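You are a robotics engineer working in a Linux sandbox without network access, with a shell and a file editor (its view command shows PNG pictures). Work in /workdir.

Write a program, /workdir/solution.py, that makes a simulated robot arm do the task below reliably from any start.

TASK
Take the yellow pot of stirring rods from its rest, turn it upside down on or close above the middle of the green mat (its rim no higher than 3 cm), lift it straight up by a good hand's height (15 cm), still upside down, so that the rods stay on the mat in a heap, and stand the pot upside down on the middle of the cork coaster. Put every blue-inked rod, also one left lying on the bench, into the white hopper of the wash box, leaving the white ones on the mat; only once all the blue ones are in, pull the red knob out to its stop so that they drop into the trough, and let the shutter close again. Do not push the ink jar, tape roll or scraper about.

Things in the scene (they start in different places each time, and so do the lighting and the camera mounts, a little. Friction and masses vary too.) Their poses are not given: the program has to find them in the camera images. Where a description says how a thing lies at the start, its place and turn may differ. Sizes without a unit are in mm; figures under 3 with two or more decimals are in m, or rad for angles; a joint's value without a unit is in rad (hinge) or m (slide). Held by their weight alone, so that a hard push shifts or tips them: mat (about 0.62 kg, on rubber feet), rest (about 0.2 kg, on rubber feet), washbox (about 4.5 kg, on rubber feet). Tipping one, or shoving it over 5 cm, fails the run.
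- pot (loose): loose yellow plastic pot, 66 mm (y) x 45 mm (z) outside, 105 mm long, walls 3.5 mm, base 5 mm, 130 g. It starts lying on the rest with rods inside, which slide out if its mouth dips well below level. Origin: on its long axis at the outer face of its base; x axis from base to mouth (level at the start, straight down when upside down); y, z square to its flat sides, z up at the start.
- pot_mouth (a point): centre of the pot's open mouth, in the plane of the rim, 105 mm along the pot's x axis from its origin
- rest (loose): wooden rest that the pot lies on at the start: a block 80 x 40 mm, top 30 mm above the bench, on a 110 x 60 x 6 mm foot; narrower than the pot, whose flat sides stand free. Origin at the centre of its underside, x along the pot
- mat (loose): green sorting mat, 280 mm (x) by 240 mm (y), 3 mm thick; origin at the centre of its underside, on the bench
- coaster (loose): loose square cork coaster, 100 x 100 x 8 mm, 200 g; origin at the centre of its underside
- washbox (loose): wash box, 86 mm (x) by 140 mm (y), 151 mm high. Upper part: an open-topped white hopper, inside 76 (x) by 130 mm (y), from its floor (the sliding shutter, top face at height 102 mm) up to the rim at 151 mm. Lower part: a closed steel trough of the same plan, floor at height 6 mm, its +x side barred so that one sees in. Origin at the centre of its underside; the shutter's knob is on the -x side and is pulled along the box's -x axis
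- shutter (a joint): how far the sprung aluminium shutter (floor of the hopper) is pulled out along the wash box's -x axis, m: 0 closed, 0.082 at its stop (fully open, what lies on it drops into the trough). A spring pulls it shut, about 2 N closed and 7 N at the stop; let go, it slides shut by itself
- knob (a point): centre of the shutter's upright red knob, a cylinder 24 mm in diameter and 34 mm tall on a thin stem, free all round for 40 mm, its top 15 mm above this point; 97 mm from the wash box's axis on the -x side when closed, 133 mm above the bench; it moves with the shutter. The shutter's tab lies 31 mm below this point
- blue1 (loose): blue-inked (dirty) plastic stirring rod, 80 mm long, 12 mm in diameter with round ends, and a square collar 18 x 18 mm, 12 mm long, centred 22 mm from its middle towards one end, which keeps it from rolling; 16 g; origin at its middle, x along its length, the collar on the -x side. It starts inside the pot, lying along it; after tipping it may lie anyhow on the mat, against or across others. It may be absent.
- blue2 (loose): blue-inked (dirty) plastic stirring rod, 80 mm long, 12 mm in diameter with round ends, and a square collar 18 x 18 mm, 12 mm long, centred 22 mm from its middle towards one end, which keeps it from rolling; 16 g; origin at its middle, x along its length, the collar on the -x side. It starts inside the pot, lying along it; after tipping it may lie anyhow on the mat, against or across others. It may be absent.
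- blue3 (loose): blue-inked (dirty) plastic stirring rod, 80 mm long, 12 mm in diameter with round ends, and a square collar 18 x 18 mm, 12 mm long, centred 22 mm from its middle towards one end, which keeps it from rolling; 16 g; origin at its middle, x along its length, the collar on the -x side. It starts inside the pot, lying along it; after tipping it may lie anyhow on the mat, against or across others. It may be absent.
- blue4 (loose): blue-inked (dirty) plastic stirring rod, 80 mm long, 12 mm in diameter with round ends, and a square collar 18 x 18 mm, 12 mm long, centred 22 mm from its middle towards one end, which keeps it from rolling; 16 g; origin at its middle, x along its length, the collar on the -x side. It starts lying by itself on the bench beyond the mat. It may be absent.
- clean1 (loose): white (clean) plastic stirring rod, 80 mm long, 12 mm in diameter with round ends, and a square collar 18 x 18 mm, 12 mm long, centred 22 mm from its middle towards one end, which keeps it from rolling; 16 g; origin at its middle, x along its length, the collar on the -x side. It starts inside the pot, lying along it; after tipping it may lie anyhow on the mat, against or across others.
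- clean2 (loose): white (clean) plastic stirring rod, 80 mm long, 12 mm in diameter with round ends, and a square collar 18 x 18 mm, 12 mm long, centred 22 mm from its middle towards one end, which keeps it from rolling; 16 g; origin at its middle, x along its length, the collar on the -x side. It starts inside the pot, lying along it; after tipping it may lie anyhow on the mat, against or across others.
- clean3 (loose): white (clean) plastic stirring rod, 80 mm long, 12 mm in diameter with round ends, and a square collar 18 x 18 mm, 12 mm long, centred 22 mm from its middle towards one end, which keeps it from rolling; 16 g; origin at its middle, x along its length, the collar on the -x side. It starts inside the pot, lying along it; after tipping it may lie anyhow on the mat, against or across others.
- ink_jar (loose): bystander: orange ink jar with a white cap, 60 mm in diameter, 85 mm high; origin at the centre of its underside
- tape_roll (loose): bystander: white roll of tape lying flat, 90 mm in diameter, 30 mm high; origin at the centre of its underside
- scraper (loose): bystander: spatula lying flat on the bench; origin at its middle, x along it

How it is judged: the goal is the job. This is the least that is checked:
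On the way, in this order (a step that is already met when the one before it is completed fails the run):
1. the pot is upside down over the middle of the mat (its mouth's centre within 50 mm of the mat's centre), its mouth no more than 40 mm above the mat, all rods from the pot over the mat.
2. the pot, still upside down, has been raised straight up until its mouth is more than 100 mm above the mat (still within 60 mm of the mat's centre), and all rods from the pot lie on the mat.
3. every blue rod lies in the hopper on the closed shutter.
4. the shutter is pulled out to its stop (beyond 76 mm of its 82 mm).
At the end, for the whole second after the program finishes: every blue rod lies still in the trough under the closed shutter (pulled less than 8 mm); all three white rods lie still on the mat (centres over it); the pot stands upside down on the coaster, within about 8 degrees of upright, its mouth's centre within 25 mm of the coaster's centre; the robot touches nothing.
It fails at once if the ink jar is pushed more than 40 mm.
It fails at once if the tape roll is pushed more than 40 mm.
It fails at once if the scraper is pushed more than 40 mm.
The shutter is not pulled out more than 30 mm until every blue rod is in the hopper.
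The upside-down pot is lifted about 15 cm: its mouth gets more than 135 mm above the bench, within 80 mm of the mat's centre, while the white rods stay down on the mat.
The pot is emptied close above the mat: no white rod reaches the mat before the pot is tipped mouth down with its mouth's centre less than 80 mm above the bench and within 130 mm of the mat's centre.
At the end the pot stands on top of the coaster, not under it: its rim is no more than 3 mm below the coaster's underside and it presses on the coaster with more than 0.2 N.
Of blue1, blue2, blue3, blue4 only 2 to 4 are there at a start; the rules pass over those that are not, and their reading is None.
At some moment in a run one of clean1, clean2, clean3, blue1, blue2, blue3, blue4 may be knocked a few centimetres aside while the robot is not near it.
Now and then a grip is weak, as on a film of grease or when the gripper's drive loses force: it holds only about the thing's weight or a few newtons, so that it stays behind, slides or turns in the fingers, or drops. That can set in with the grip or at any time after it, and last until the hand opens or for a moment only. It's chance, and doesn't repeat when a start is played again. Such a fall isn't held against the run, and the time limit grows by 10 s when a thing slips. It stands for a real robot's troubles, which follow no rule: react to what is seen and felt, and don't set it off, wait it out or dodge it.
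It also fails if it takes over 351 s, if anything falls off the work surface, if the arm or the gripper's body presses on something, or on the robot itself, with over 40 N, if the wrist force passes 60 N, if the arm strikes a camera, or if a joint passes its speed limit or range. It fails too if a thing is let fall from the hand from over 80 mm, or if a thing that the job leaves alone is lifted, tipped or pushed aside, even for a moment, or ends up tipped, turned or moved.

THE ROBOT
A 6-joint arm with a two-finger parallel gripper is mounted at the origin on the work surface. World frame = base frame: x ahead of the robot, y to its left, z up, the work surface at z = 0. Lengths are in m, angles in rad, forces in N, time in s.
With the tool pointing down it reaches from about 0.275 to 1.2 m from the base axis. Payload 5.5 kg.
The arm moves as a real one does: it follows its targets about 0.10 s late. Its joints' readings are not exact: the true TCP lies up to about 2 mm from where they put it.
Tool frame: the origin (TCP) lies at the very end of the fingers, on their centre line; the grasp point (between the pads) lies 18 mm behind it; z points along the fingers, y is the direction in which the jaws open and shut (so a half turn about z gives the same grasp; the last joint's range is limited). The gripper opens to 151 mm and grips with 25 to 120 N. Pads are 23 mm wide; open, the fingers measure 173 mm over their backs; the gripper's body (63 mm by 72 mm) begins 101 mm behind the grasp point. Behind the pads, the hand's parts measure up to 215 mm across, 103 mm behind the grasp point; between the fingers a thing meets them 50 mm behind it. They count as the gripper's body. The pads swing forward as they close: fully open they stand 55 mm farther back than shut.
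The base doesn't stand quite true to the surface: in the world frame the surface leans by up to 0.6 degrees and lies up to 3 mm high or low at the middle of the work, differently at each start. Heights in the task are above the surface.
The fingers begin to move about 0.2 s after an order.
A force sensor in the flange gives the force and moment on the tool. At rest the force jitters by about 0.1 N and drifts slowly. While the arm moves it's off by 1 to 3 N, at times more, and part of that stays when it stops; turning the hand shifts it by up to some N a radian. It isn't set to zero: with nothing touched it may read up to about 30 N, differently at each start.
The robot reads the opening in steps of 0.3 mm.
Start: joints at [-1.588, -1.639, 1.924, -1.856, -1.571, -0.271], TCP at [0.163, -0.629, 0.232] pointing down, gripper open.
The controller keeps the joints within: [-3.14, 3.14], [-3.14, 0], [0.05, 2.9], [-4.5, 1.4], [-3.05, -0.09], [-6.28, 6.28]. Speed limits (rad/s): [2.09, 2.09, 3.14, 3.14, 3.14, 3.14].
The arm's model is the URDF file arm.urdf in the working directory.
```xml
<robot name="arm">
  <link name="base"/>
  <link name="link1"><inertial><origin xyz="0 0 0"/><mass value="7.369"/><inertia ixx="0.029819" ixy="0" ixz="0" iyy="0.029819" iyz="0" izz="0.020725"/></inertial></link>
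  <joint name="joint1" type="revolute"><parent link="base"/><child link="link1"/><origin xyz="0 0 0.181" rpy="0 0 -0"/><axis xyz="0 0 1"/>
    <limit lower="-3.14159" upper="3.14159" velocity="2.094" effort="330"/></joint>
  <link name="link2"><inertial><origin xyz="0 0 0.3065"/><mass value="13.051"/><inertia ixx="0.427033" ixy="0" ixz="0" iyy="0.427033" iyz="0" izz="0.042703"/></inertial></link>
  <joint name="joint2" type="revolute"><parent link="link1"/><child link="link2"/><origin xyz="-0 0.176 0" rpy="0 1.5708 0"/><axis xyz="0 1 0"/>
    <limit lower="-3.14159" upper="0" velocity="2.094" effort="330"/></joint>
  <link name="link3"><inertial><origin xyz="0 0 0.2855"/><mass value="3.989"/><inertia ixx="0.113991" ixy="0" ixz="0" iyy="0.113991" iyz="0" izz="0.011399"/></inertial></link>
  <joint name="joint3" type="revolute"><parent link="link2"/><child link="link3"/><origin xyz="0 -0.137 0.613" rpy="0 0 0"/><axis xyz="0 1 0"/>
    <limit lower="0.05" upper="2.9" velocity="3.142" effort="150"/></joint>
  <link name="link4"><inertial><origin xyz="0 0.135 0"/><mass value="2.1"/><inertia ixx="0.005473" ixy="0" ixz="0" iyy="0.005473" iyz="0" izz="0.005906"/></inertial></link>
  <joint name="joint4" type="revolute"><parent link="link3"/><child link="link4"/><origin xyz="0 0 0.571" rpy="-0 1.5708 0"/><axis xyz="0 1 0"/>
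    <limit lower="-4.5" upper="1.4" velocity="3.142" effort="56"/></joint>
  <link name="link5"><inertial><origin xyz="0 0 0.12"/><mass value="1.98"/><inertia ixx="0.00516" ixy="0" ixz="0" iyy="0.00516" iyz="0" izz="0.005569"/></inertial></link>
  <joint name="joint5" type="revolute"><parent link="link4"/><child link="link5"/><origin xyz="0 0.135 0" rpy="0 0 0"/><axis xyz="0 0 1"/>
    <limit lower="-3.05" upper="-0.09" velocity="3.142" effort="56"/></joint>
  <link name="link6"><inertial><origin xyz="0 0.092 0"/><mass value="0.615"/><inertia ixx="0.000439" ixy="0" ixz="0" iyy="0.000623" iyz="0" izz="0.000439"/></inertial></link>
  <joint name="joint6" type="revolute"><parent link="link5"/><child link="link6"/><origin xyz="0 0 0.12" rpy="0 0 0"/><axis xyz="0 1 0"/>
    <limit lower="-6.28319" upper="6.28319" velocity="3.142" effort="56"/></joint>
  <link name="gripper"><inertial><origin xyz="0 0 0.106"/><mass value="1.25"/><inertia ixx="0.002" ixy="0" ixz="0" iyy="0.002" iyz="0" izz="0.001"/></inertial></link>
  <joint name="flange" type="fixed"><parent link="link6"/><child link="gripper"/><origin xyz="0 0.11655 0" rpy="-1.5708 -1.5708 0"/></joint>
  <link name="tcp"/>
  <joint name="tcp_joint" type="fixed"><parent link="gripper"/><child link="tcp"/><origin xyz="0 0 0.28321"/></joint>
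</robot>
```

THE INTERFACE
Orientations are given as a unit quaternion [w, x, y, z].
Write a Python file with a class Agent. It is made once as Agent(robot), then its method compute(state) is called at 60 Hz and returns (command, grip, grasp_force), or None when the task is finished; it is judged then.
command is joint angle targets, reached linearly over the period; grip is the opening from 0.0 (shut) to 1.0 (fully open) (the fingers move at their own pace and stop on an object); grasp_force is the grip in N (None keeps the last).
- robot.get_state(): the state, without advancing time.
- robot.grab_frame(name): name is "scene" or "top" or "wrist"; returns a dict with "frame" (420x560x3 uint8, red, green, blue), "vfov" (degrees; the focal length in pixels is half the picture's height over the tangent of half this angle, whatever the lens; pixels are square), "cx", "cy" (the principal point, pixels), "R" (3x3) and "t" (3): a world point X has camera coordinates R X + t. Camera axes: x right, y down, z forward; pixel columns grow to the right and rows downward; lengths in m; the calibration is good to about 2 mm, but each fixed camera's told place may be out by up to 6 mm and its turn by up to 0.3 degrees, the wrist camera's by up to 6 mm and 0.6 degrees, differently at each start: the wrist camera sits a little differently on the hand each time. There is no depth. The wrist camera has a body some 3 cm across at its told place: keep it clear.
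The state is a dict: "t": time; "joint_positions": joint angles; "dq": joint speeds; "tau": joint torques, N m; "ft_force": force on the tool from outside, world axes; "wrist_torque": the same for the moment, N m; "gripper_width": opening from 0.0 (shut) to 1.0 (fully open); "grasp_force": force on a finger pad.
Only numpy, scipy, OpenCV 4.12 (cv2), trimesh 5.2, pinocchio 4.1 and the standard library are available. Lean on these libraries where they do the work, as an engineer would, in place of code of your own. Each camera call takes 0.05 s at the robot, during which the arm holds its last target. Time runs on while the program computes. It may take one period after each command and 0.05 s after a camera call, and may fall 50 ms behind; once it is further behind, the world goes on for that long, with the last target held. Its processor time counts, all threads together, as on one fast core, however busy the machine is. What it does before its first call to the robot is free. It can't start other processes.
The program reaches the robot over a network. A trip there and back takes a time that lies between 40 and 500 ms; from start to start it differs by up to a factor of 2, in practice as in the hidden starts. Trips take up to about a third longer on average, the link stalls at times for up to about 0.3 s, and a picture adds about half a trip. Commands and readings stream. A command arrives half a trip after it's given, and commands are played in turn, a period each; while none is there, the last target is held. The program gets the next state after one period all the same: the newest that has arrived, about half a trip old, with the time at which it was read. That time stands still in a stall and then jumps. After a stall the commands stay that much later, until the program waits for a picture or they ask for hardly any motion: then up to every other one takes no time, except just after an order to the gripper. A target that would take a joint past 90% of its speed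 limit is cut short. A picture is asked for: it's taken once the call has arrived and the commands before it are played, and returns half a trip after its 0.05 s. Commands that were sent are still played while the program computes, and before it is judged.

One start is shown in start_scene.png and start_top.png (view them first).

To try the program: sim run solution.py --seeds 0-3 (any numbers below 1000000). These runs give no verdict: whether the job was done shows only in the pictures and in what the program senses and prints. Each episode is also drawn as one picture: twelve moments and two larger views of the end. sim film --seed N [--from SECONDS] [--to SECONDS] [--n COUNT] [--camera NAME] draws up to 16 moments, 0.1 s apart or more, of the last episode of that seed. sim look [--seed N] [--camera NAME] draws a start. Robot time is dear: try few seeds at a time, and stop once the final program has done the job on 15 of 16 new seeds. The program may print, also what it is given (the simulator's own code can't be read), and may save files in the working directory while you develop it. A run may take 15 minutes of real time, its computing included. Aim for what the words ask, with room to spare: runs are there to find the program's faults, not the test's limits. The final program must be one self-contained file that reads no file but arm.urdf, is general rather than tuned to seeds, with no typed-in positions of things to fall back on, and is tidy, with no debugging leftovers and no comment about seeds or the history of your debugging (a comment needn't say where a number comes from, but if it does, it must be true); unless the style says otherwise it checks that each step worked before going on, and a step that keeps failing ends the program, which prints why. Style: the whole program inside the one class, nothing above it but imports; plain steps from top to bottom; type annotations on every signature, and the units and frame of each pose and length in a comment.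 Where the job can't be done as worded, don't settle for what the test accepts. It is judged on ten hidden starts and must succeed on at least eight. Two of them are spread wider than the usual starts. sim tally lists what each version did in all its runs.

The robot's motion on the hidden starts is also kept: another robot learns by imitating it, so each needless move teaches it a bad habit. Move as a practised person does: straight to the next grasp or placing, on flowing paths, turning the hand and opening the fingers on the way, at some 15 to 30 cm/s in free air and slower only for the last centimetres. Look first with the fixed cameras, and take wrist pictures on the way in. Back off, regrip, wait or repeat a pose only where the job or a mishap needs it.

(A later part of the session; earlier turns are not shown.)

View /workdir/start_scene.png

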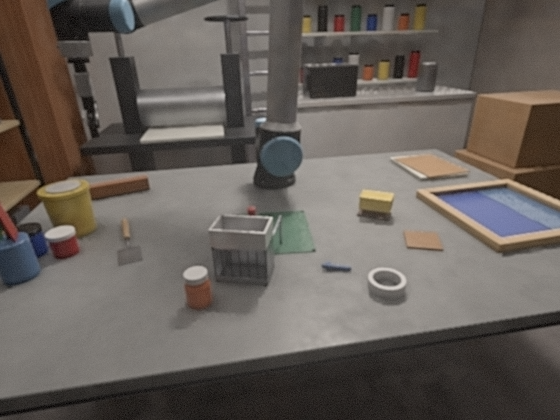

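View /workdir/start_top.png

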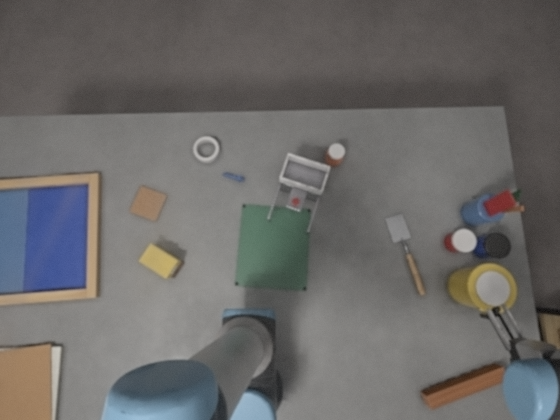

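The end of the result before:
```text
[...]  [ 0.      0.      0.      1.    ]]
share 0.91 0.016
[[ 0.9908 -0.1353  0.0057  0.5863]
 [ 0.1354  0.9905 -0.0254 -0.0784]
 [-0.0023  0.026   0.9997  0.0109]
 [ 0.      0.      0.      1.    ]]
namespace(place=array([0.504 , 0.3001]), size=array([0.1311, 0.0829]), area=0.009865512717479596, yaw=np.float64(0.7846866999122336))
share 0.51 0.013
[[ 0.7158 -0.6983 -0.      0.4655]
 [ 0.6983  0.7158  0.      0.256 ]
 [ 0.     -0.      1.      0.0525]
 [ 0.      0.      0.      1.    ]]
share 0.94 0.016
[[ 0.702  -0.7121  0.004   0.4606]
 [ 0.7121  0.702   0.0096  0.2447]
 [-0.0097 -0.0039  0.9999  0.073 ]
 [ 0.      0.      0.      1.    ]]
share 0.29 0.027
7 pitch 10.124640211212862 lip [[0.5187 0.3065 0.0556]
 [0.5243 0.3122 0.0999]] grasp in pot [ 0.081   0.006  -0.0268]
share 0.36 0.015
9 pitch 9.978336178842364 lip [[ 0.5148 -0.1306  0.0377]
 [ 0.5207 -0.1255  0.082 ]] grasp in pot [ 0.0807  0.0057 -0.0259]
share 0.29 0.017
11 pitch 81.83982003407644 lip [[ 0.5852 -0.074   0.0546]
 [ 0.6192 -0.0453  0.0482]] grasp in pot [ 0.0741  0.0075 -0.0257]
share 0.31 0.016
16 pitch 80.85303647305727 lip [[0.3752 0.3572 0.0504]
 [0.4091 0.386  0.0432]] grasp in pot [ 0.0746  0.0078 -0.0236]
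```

```bash
cd /workdir; python - <<'E'
s=open('dev/p_head.py').read()
a=s.index("        [[8.6, 76.0"); b=s.index("    ]) / 1000")
s=s[:a]+"""        [[-9.6, 76.0, -55.0], [8.6, 76.0, -55.0]],
        [[11.2, 80.5, -55.0], [11.2, 84.2, -55.0]],
        [[10.0, 86.8, -59.0], [10.0, 86.8, -82.0]],
        [[12.0, 14.5, -116.6], [12.0, 51.3, -104.45]],
        [[8.8, 8.4, -122.0], [11.5, 8.4, -122.0]],
        [[15.0, 0.0, -131.9], [15.0, 6.0, -131.9]],
"""+s[b:]
open('dev/p_head.py','w').write(s)
E
python dev/t1.py
```

```text
share 0.14 0.026
share 1.0 0.028
share 0.19 0.023
share 1.0 0.017
share 0.19 0.018
share 1.0 0.019
[-3.6082 -3.4929  0.8915] [0.2685 0.3883 0.2657]
share 0.83 0.027
share 0.83 0.015
share 0.44 0.018
share 0.87 0.028
share 0.14 0.021
share 0.66 0.028
[ 3.216  -1.4021  0.1543] [0.6438 0.0739 0.2083]
share 0.83 0.027
share 0.85 0.013
share 0.29 0.014
share 0.85 0.023
share 0.24 0.024
share 0.46 0.021
[ 3.1504 -1.7224 -0.3907] [0.5829 0.0631 0.0601]
share 0.17 0.023
share 0.82 0.022
share 0.21 0.018
share 0.82 0.025
share 0.16 0.021
share 0.64 0.024
[ 2.9632 -1.4361 -0.3976] [ 0.7143  0.1013 -0.0875]
share 1.0 0.023
share 0.99 0.018
share 0.99 0.022
share 0.99 0.017
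share 0.13 0.016
share 1.0 0.022
[ 3.3535 -2.647   0.2046] [0.1551 0.0048 0.1859]
namespace(place=array([ 0.5805, -0.0673]), size=array([0.2758, 0.2366]), area=0.06284293591424707, yaw=np.float64(0.13137541769404693))
share 0.91 0.016
[[ 0.9895 -0.1448  0.      0.5805]
 [ 0.1448  0.9895  0.     -0.0678]
 [-0.     -0.      1.     -0.    ]
 [ 0.      0.      0.      1.    ]]
share 0.91 0.021
[[ 0.9905 -0.1372  0.0098  0.5859]
 [ 0.1372  0.9905 -0.0038 -0.0774]
 [-0.0092  0.0051  0.9999 -0.0001]
 [ 0.      0.      0.      1.    ]]
namespace(place=array([0.504 , 0.3001]), size=array([0.1311, 0.0829]), area=0.009865512717479596, yaw=np.float64(0.7846866999122336))
share 0.51 0.014
[[ 0.7158 -0.6983 -0.      0.4655]
 [ 0.6983  0.7158  0.      0.256 ]
 [ 0.     -0.      1.      0.0525]
 [ 0.      0.      0.      1.    ]]
share 0.95 0.031
[[ 0.7011 -0.7128  0.0213  0.4664]
 [ 0.7126  0.7014  0.017   0.2507]
 [-0.0271  0.0033  0.9996  0.0647]
 [ 0.      0.      0.      1.    ]]
share 0.31 0.024
7 pitch 14.206436920879078 lip [[0.525  0.3122 0.0431]
 [0.533  0.3198 0.0867]] grasp in pot [ 0.0702  0.0062 -0.0185]
share 0.38 0.028
9 pitch 15.449769621416346 lip [[ 0.5202 -0.1265  0.0241]
 [ 0.5295 -0.1189  0.0675]] grasp in pot [ 0.071  0.006 -0.017]
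share 0.32 0.032
11 pitch 68.02971687349354 lip [[ 0.5617 -0.0925  0.0512]
 [ 0.5936 -0.0655  0.0344]] grasp in pot [ 0.0615  0.0063 -0.0066]
share 0.36 0.028
16 pitch 66.96988419924179 lip [[0.3565 0.3393 0.0503]
 [0.388  0.3661 0.0327]] grasp in pot [ 0.0655  0.009  -0.007 ]
```

```bash
cd /workdir; cat >> dev/k.py <<'E'
def draw(a,v,sets,img=None,k=3,crop=None):
    im=v.rgb.astype(np.uint8) if img is None else np.repeat((np.clip(img,0,1)*255).astype(np.uint8)[...,None],3,2)
    im=cv2.resize(im,None,fx=k,fy=k,interpolation=cv2.INTER_CUBIC)
    for P in sets:
        h=cv2.convexHull((((a.project(v,P)+.5)*k-.5)*16).astype(np.int32)); cv2.polylines(im,[h],True,(255,0,0),1,cv2.LINE_AA,4)
    return im if crop is None else im[crop[1]*k:crop[3]*k,crop[0]*k:crop[2]*k]
E
cat >> dev/t1.py <<'E'
v=V(4); G=a.on_bench(.503,.288,yaw)@a.placement([-.0525,0,.0525]); G,_=a.fit(v,a.tint(v,a.YELLOW),a.corners(a.POT),G,[.01,.01,.004,.01,.01,.05],24)
P=[a.apply(G,a.corners(a.POT))]; v2=V(6); c=(170,100,380,350)
sheet([draw(a,v,P,crop=c),draw(a,v,P,a.tint(v,a.YELLOW),crop=c),draw(a,v2,P,crop=c)])
print(v.rgb[200,215:235].astype(int),v.rgb[200,305:322].astype(int))
E
python dev/t1.py | tail -37
```

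View /workdir/m.png

```text
share 0.95 0.016
[[112 107 105]
 [119 114 112]
 [113 108 106]
 [113 108 106]
 [112 107 105]
 [110 105 102]
 [112 107 104]
 [112 107 104]
 [114 109 105]
 [113 107 103]
 [106 100  94]
 [105 100  88]
 [ 98  91  71]
 [111 104  70]
 [246 239 190]
 [255 255 195]
 [250 244 175]
 [248 243 170]
 [239 234 159]
 [238 233 158]] [[245 242 173]
 [246 242 173]
 [246 243 173]
 [239 236 166]
 [242 239 170]
 [249 246 180]
 [250 246 186]
 [255 252 201]
 [230 224 185]
 [169 162 136]
 [180 172 156]
 [183 175 165]
 [188 179 171]
 [182 174 167]
 [187 178 172]
 [187 179 172]
 [183 174 168]]
```

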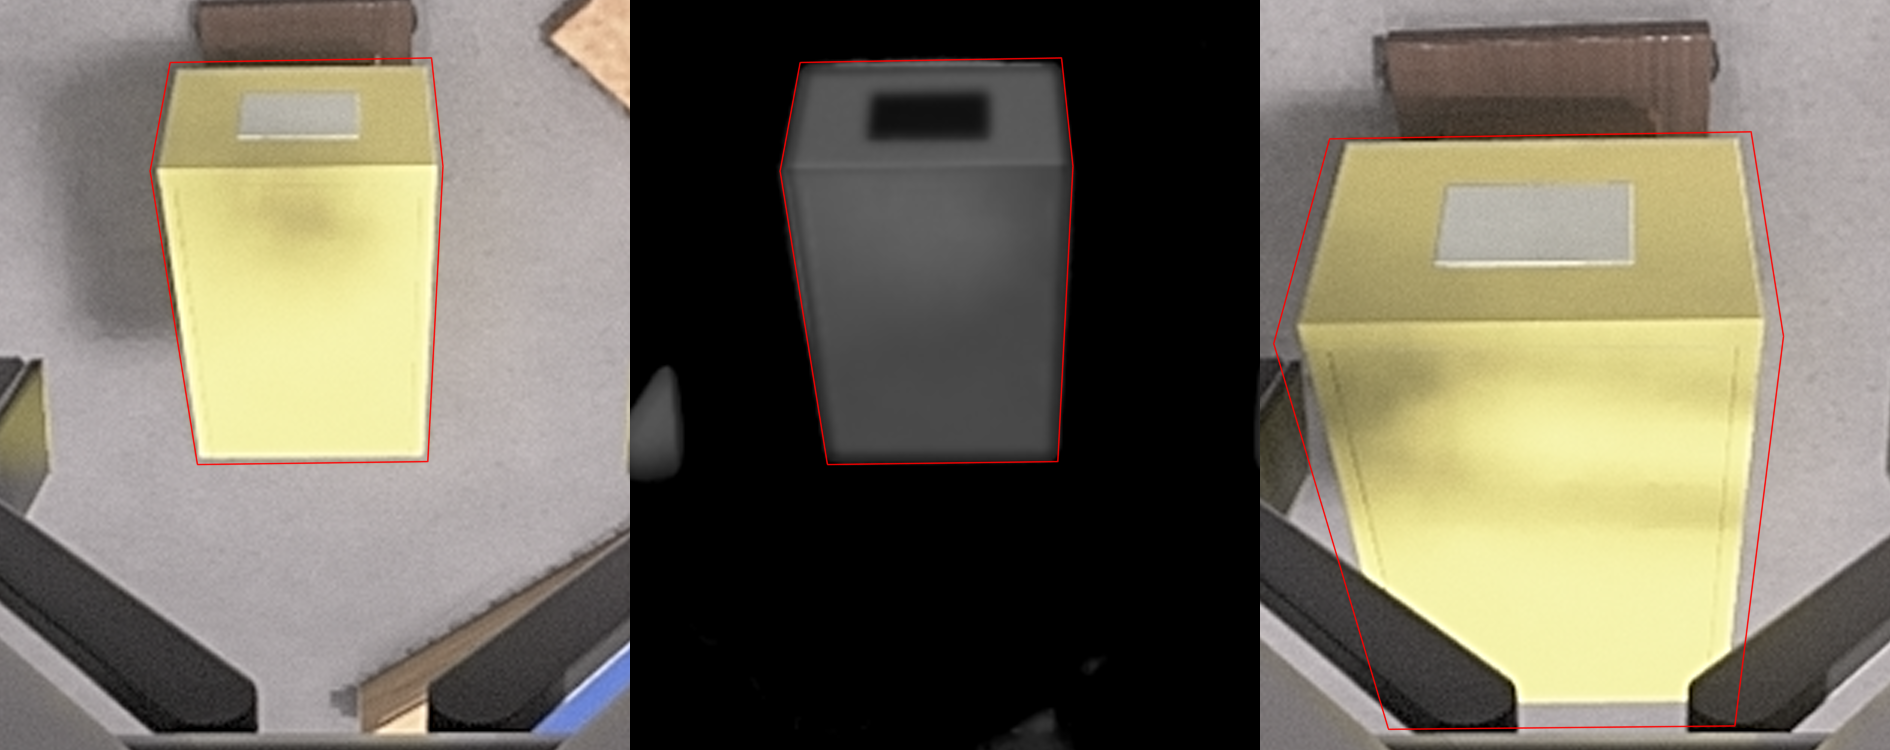

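```bash
cd /workdir; python - <<'E'
s=open('dev/p_vis.py').read()
s=s.replace('''        return SimpleNamespace(
            rgb=rgb, hsv=cv2.cvtColor(cv2.GaussianBlur(rgb, (0, 0), 0.7), cv2.COLOR_RGB2HSV),
            camera=told @ self.camera_error[camera], centre=np.array([shot["cx"], shot["cy"]]),
            focal=len(rgb) / 2 / np.tan(np.radians(shot["vfov"]) / 2))
''','''        rgb = cv2.GaussianBlur(rgb, (0, 0), 0.7)
        view = SimpleNamespace(
            rgb=rgb, hsv=cv2.cvtColor(rgb, cv2.COLOR_RGB2HSV),
            hidden=np.zeros(rgb.shape[:2], np.uint8), camera=told @ self.camera_error[camera],
            centre=np.array([shot["cx"], shot["cy"]]),
            focal=len(rgb) / 2 / np.tan(np.radians(shot["vfov"]) / 2))
        if camera == "wrist":
            tool = self.hand_placement(self.pose)
            centres, radii = self.finger_balls(self.opening())
            self.paint(view, view.hidden, self.apply(tool, centres), radii + 0.0015)
            body_edge = self.project(view, self.apply(tool, self.FINGER_EDGES[-1, 0]))
            view.hidden[int(body_edge[1]) - 2:] = 1
        return view

    def paint(self, view: SimpleNamespace, mask: np.ndarray, centres: np.ndarray,
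              radii: np.ndarray | float) -> None:
        """Mark in `mask` the pixels covered by balls with world centres and radii (m)."""
        sizes = view.focal * radii / ((centres - view.camera[:3, 3]) @ view.camera[:3, 2])
        for pixel, size in zip(self.project(view, centres), sizes):
            cv2.circle(mask, np.int32(16 * pixel).tolist(), int(16 * size), 1, -1, shift=4)
''')
s=s.replace('''        values = cv2.remap(image, grid, None, cv2.INTER_LINEAR, borderValue=outside)
        return values.reshape(pixels.shape[:-1])''','''        values = cv2.remap(image, grid, None, cv2.INTER_LINEAR, borderValue=outside)
        return values.reshape(pixels.shape[:-1] + image.shape[2:])''')
a=s.index("            steps = np.arange(-span - 1"); b=s.index("            marks, found, outward = marks[clear]")
s=s[:a]+'''            steps = np.arange(-span - 2, span + 2.1, 0.25)
            lines = start[:, None] + steps[:, None] * outward[:, None]
            values = self.sample(image, lines, np.nan)
            falls = np.nan_to_num(values[:, :-16] - values[:, 16:])
            least = max(0.35 * np.percentile(falls.max(1), 85), 0.03)
            if span <= 3:  # colour is blurred in the pictures, so finish on the sharper contrast
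                rgb = self.sample(view.rgb, lines)
                falls = (falls > least) * np.linalg.norm(rgb[:, 5:-11] - rgb[:, 11:-5], axis=2)
            found = start + steps[8:-8][falls.argmax(1), None] * outward
            clear = falls.max(1) > least
            visible = np.isfinite(values[:, len(steps) // 2])
'''+s[b:]
s=s.replace("/ len(clear)","/ max(visible.sum(), 12)").replace("(reach, reach // 2 + 1, reach // 4 + 2, 2)","(reach, reach // 2 + 2, 4, 3, 2)")
s=s.replace("        shift, share = np.zeros(6), 0.0\n","        image = np.where(view.hidden, np.nan, image).astype(np.float32)\n        shift, share = np.zeros(6), 0.0\n")
s=s.replace('''        edges = np.vstack([self.FINGER''','''        view.hidden[:] = 0
        edges = np.vstack([self.FINGER''')
open('dev/p_vis.py','w').write(s)
s=open('dev/p_geo.py').read()
s=s.replace('''    def tool_at(''','''    def opening(self) -> float:
        """The measured distance (m) between the pads."""
        return self.state["gripper_width"] * self.FULL_OPENING

    def finger_balls(self, opening: float) -> tuple[np.ndarray, np.ndarray]:
        """Centres (m, tool frame) and radii of balls that fill the fingers and their links."""
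        side, back = opening / 2, self.setback(opening)
        parts = [  # first centre, last centre, radius
            ([0.006, side + 0.0055, -back - 0.005], [0.006, side + 0.0055, -back - 0.036], 0.006),
            ([0.007, side + 0.0135, -back - 0.042], [0.007, 0.0135, -0.122], 0.006),
            ([0.013, side + 0.022, -back - 0.066], [0.013, 0.022, -0.145], 0.011)]
        centres = np.vstack([np.linspace(first, last, 14) for first, last, _ in parts])
        radii = np.repeat([radius for _, _, radius in parts], 14)
        mirrors = [[1, 1, 1], [1, -1, 1], [-1, 1, 1], [-1, -1, 1]]
        return np.vstack([centres * mirror for mirror in mirrors]), np.tile(radii, 4)

    def tool_at(''')
open('dev/p_geo.py','w').write(s)
s=open('dev/t1.py').read()
s=s.replace("def V(i): a.robot.f=F[i];","def V(i): a.robot.f=F[i]; a.pose=F[i]['p']; a.state=F[i]['st'];").replace("a.pose=p;","a.pose=p; a.state=F[1]['st'];")
s=s[:s.index("v=V(4); G=a.on_bench(.503")]
s=s.replace("for i in (7,9,11,16):","ims=[]\nfor i in (7,9,11,16):")+"    v.rgb[v.hidden>0,2]+=60;v.rgb=v.rgb.clip(0,255); ims.append(draw(a,v,[a.apply(G,a.corners(a.POT))],k=2,crop=(80,100,480,400)))\nsheet(ims,2)\n"
open('dev/t1.py','w').write(s)
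E
python dev/t1.py
```

View /workdir/m.png

```text
share 1.0 0.019
share 1.0 0.017
share 1.0 0.019
share 1.0 0.016
share 1.0 0.017
share 1.0 0.017
[-3.5559 -2.9947  0.9748] [0.3876 0.3903 0.3143]
share 0.97 0.02
share 0.97 0.016
share 0.29 0.017
share 0.97 0.018
share 0.12 0.014
share 0.98 0.019
[ 3.0019 -2.4123  0.2063] [0.1798 0.164  0.238 ]
share 0.81 0.016
share 0.82 0.016
share 0.81 0.017
share 0.82 0.02
share 0.12 0.017
share 0.48 0.018
[ 3.1961 -2.8552 -0.1254] [0.0168 0.0123 0.0536]
share 0.16 0.015
share 0.82 0.014
share 0.82 0.018
share 0.84 0.014
share 0.15 0.013
share 0.64 0.02
[ 2.9525 -2.5613 -0.4869] [ 0.2158  0.1119 -0.0648]
share 1.0 0.019
share 1.0 0.016
share 1.0 0.015
share 1.0 0.015
share 0.1 0.015
share 1.0 0.022
[ 3.3999 -2.4607  0.0797] [ 0.1633 -0.015   0.2165]
namespace(place=array([ 0.5805, -0.0673]), size=array([0.2758, 0.2366]), area=0.06284293591424707, yaw=np.float64(0.13137541769404693))
share 0.86 0.021
[[ 0.9907 -0.1363 -0.      0.5814]
 [ 0.1363  0.9907  0.     -0.0675]
 [ 0.     -0.      1.      0.    ]
 [ 0.      0.      0.      1.    ]]
share 0.73 0.021
[[ 0.9907 -0.135   0.0138  0.5871]
 [ 0.1349  0.9908  0.0128 -0.0758]
 [-0.0154 -0.0108  0.9998 -0.0003]
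 [ 0.      0.      0.      1.    ]]
namespace(place=array([0.504 , 0.3001]), size=array([0.1311, 0.0829]), area=0.009865512717479596, yaw=np.float64(0.7846866999122336))
share 0.91 0.021
[[ 0.7018 -0.7124  0.      0.4651]
 [ 0.7124  0.7018 -0.      0.2642]
 [-0.      0.      1.      0.0525]
 [ 0.      0.      0.      1.    ]]
share 1.0 0.016
[[ 0.7039 -0.7102  0.0117  0.4716]
 [ 0.7102  0.704   0.0001  0.2557]
 [-0.0083  0.0082  0.9999  0.055 ]
 [ 0.      0.      0.      1.    ]]
share 0.98 0.012
7 pitch 0.6068176171769466 lip [[0.5425 0.3374 0.0301]
 [0.5429 0.3376 0.0751]] grasp in pot [0.0418 0.0002 0.0022]
share 0.94 0.019
9 pitch 0.6796754765701071 lip [[ 0.5399 -0.1016  0.0126]
 [ 0.5405 -0.1015  0.0576]] grasp in pot [ 0.0423 -0.0003  0.0026]
share 0.56 0.02
11 pitch 77.10371816495903 lip [[ 0.5764 -0.0722  0.0181]
 [ 0.61   -0.0439  0.0282]] grasp in pot [ 0.0408  0.0003 -0.001 ]
share 0.94 0.02
16 pitch 67.30545242933519 lip [[0.3745 0.3668 0.0138]
 [0.4062 0.3936 0.0311]] grasp in pot [ 0.0427 -0.      0.0015]
```

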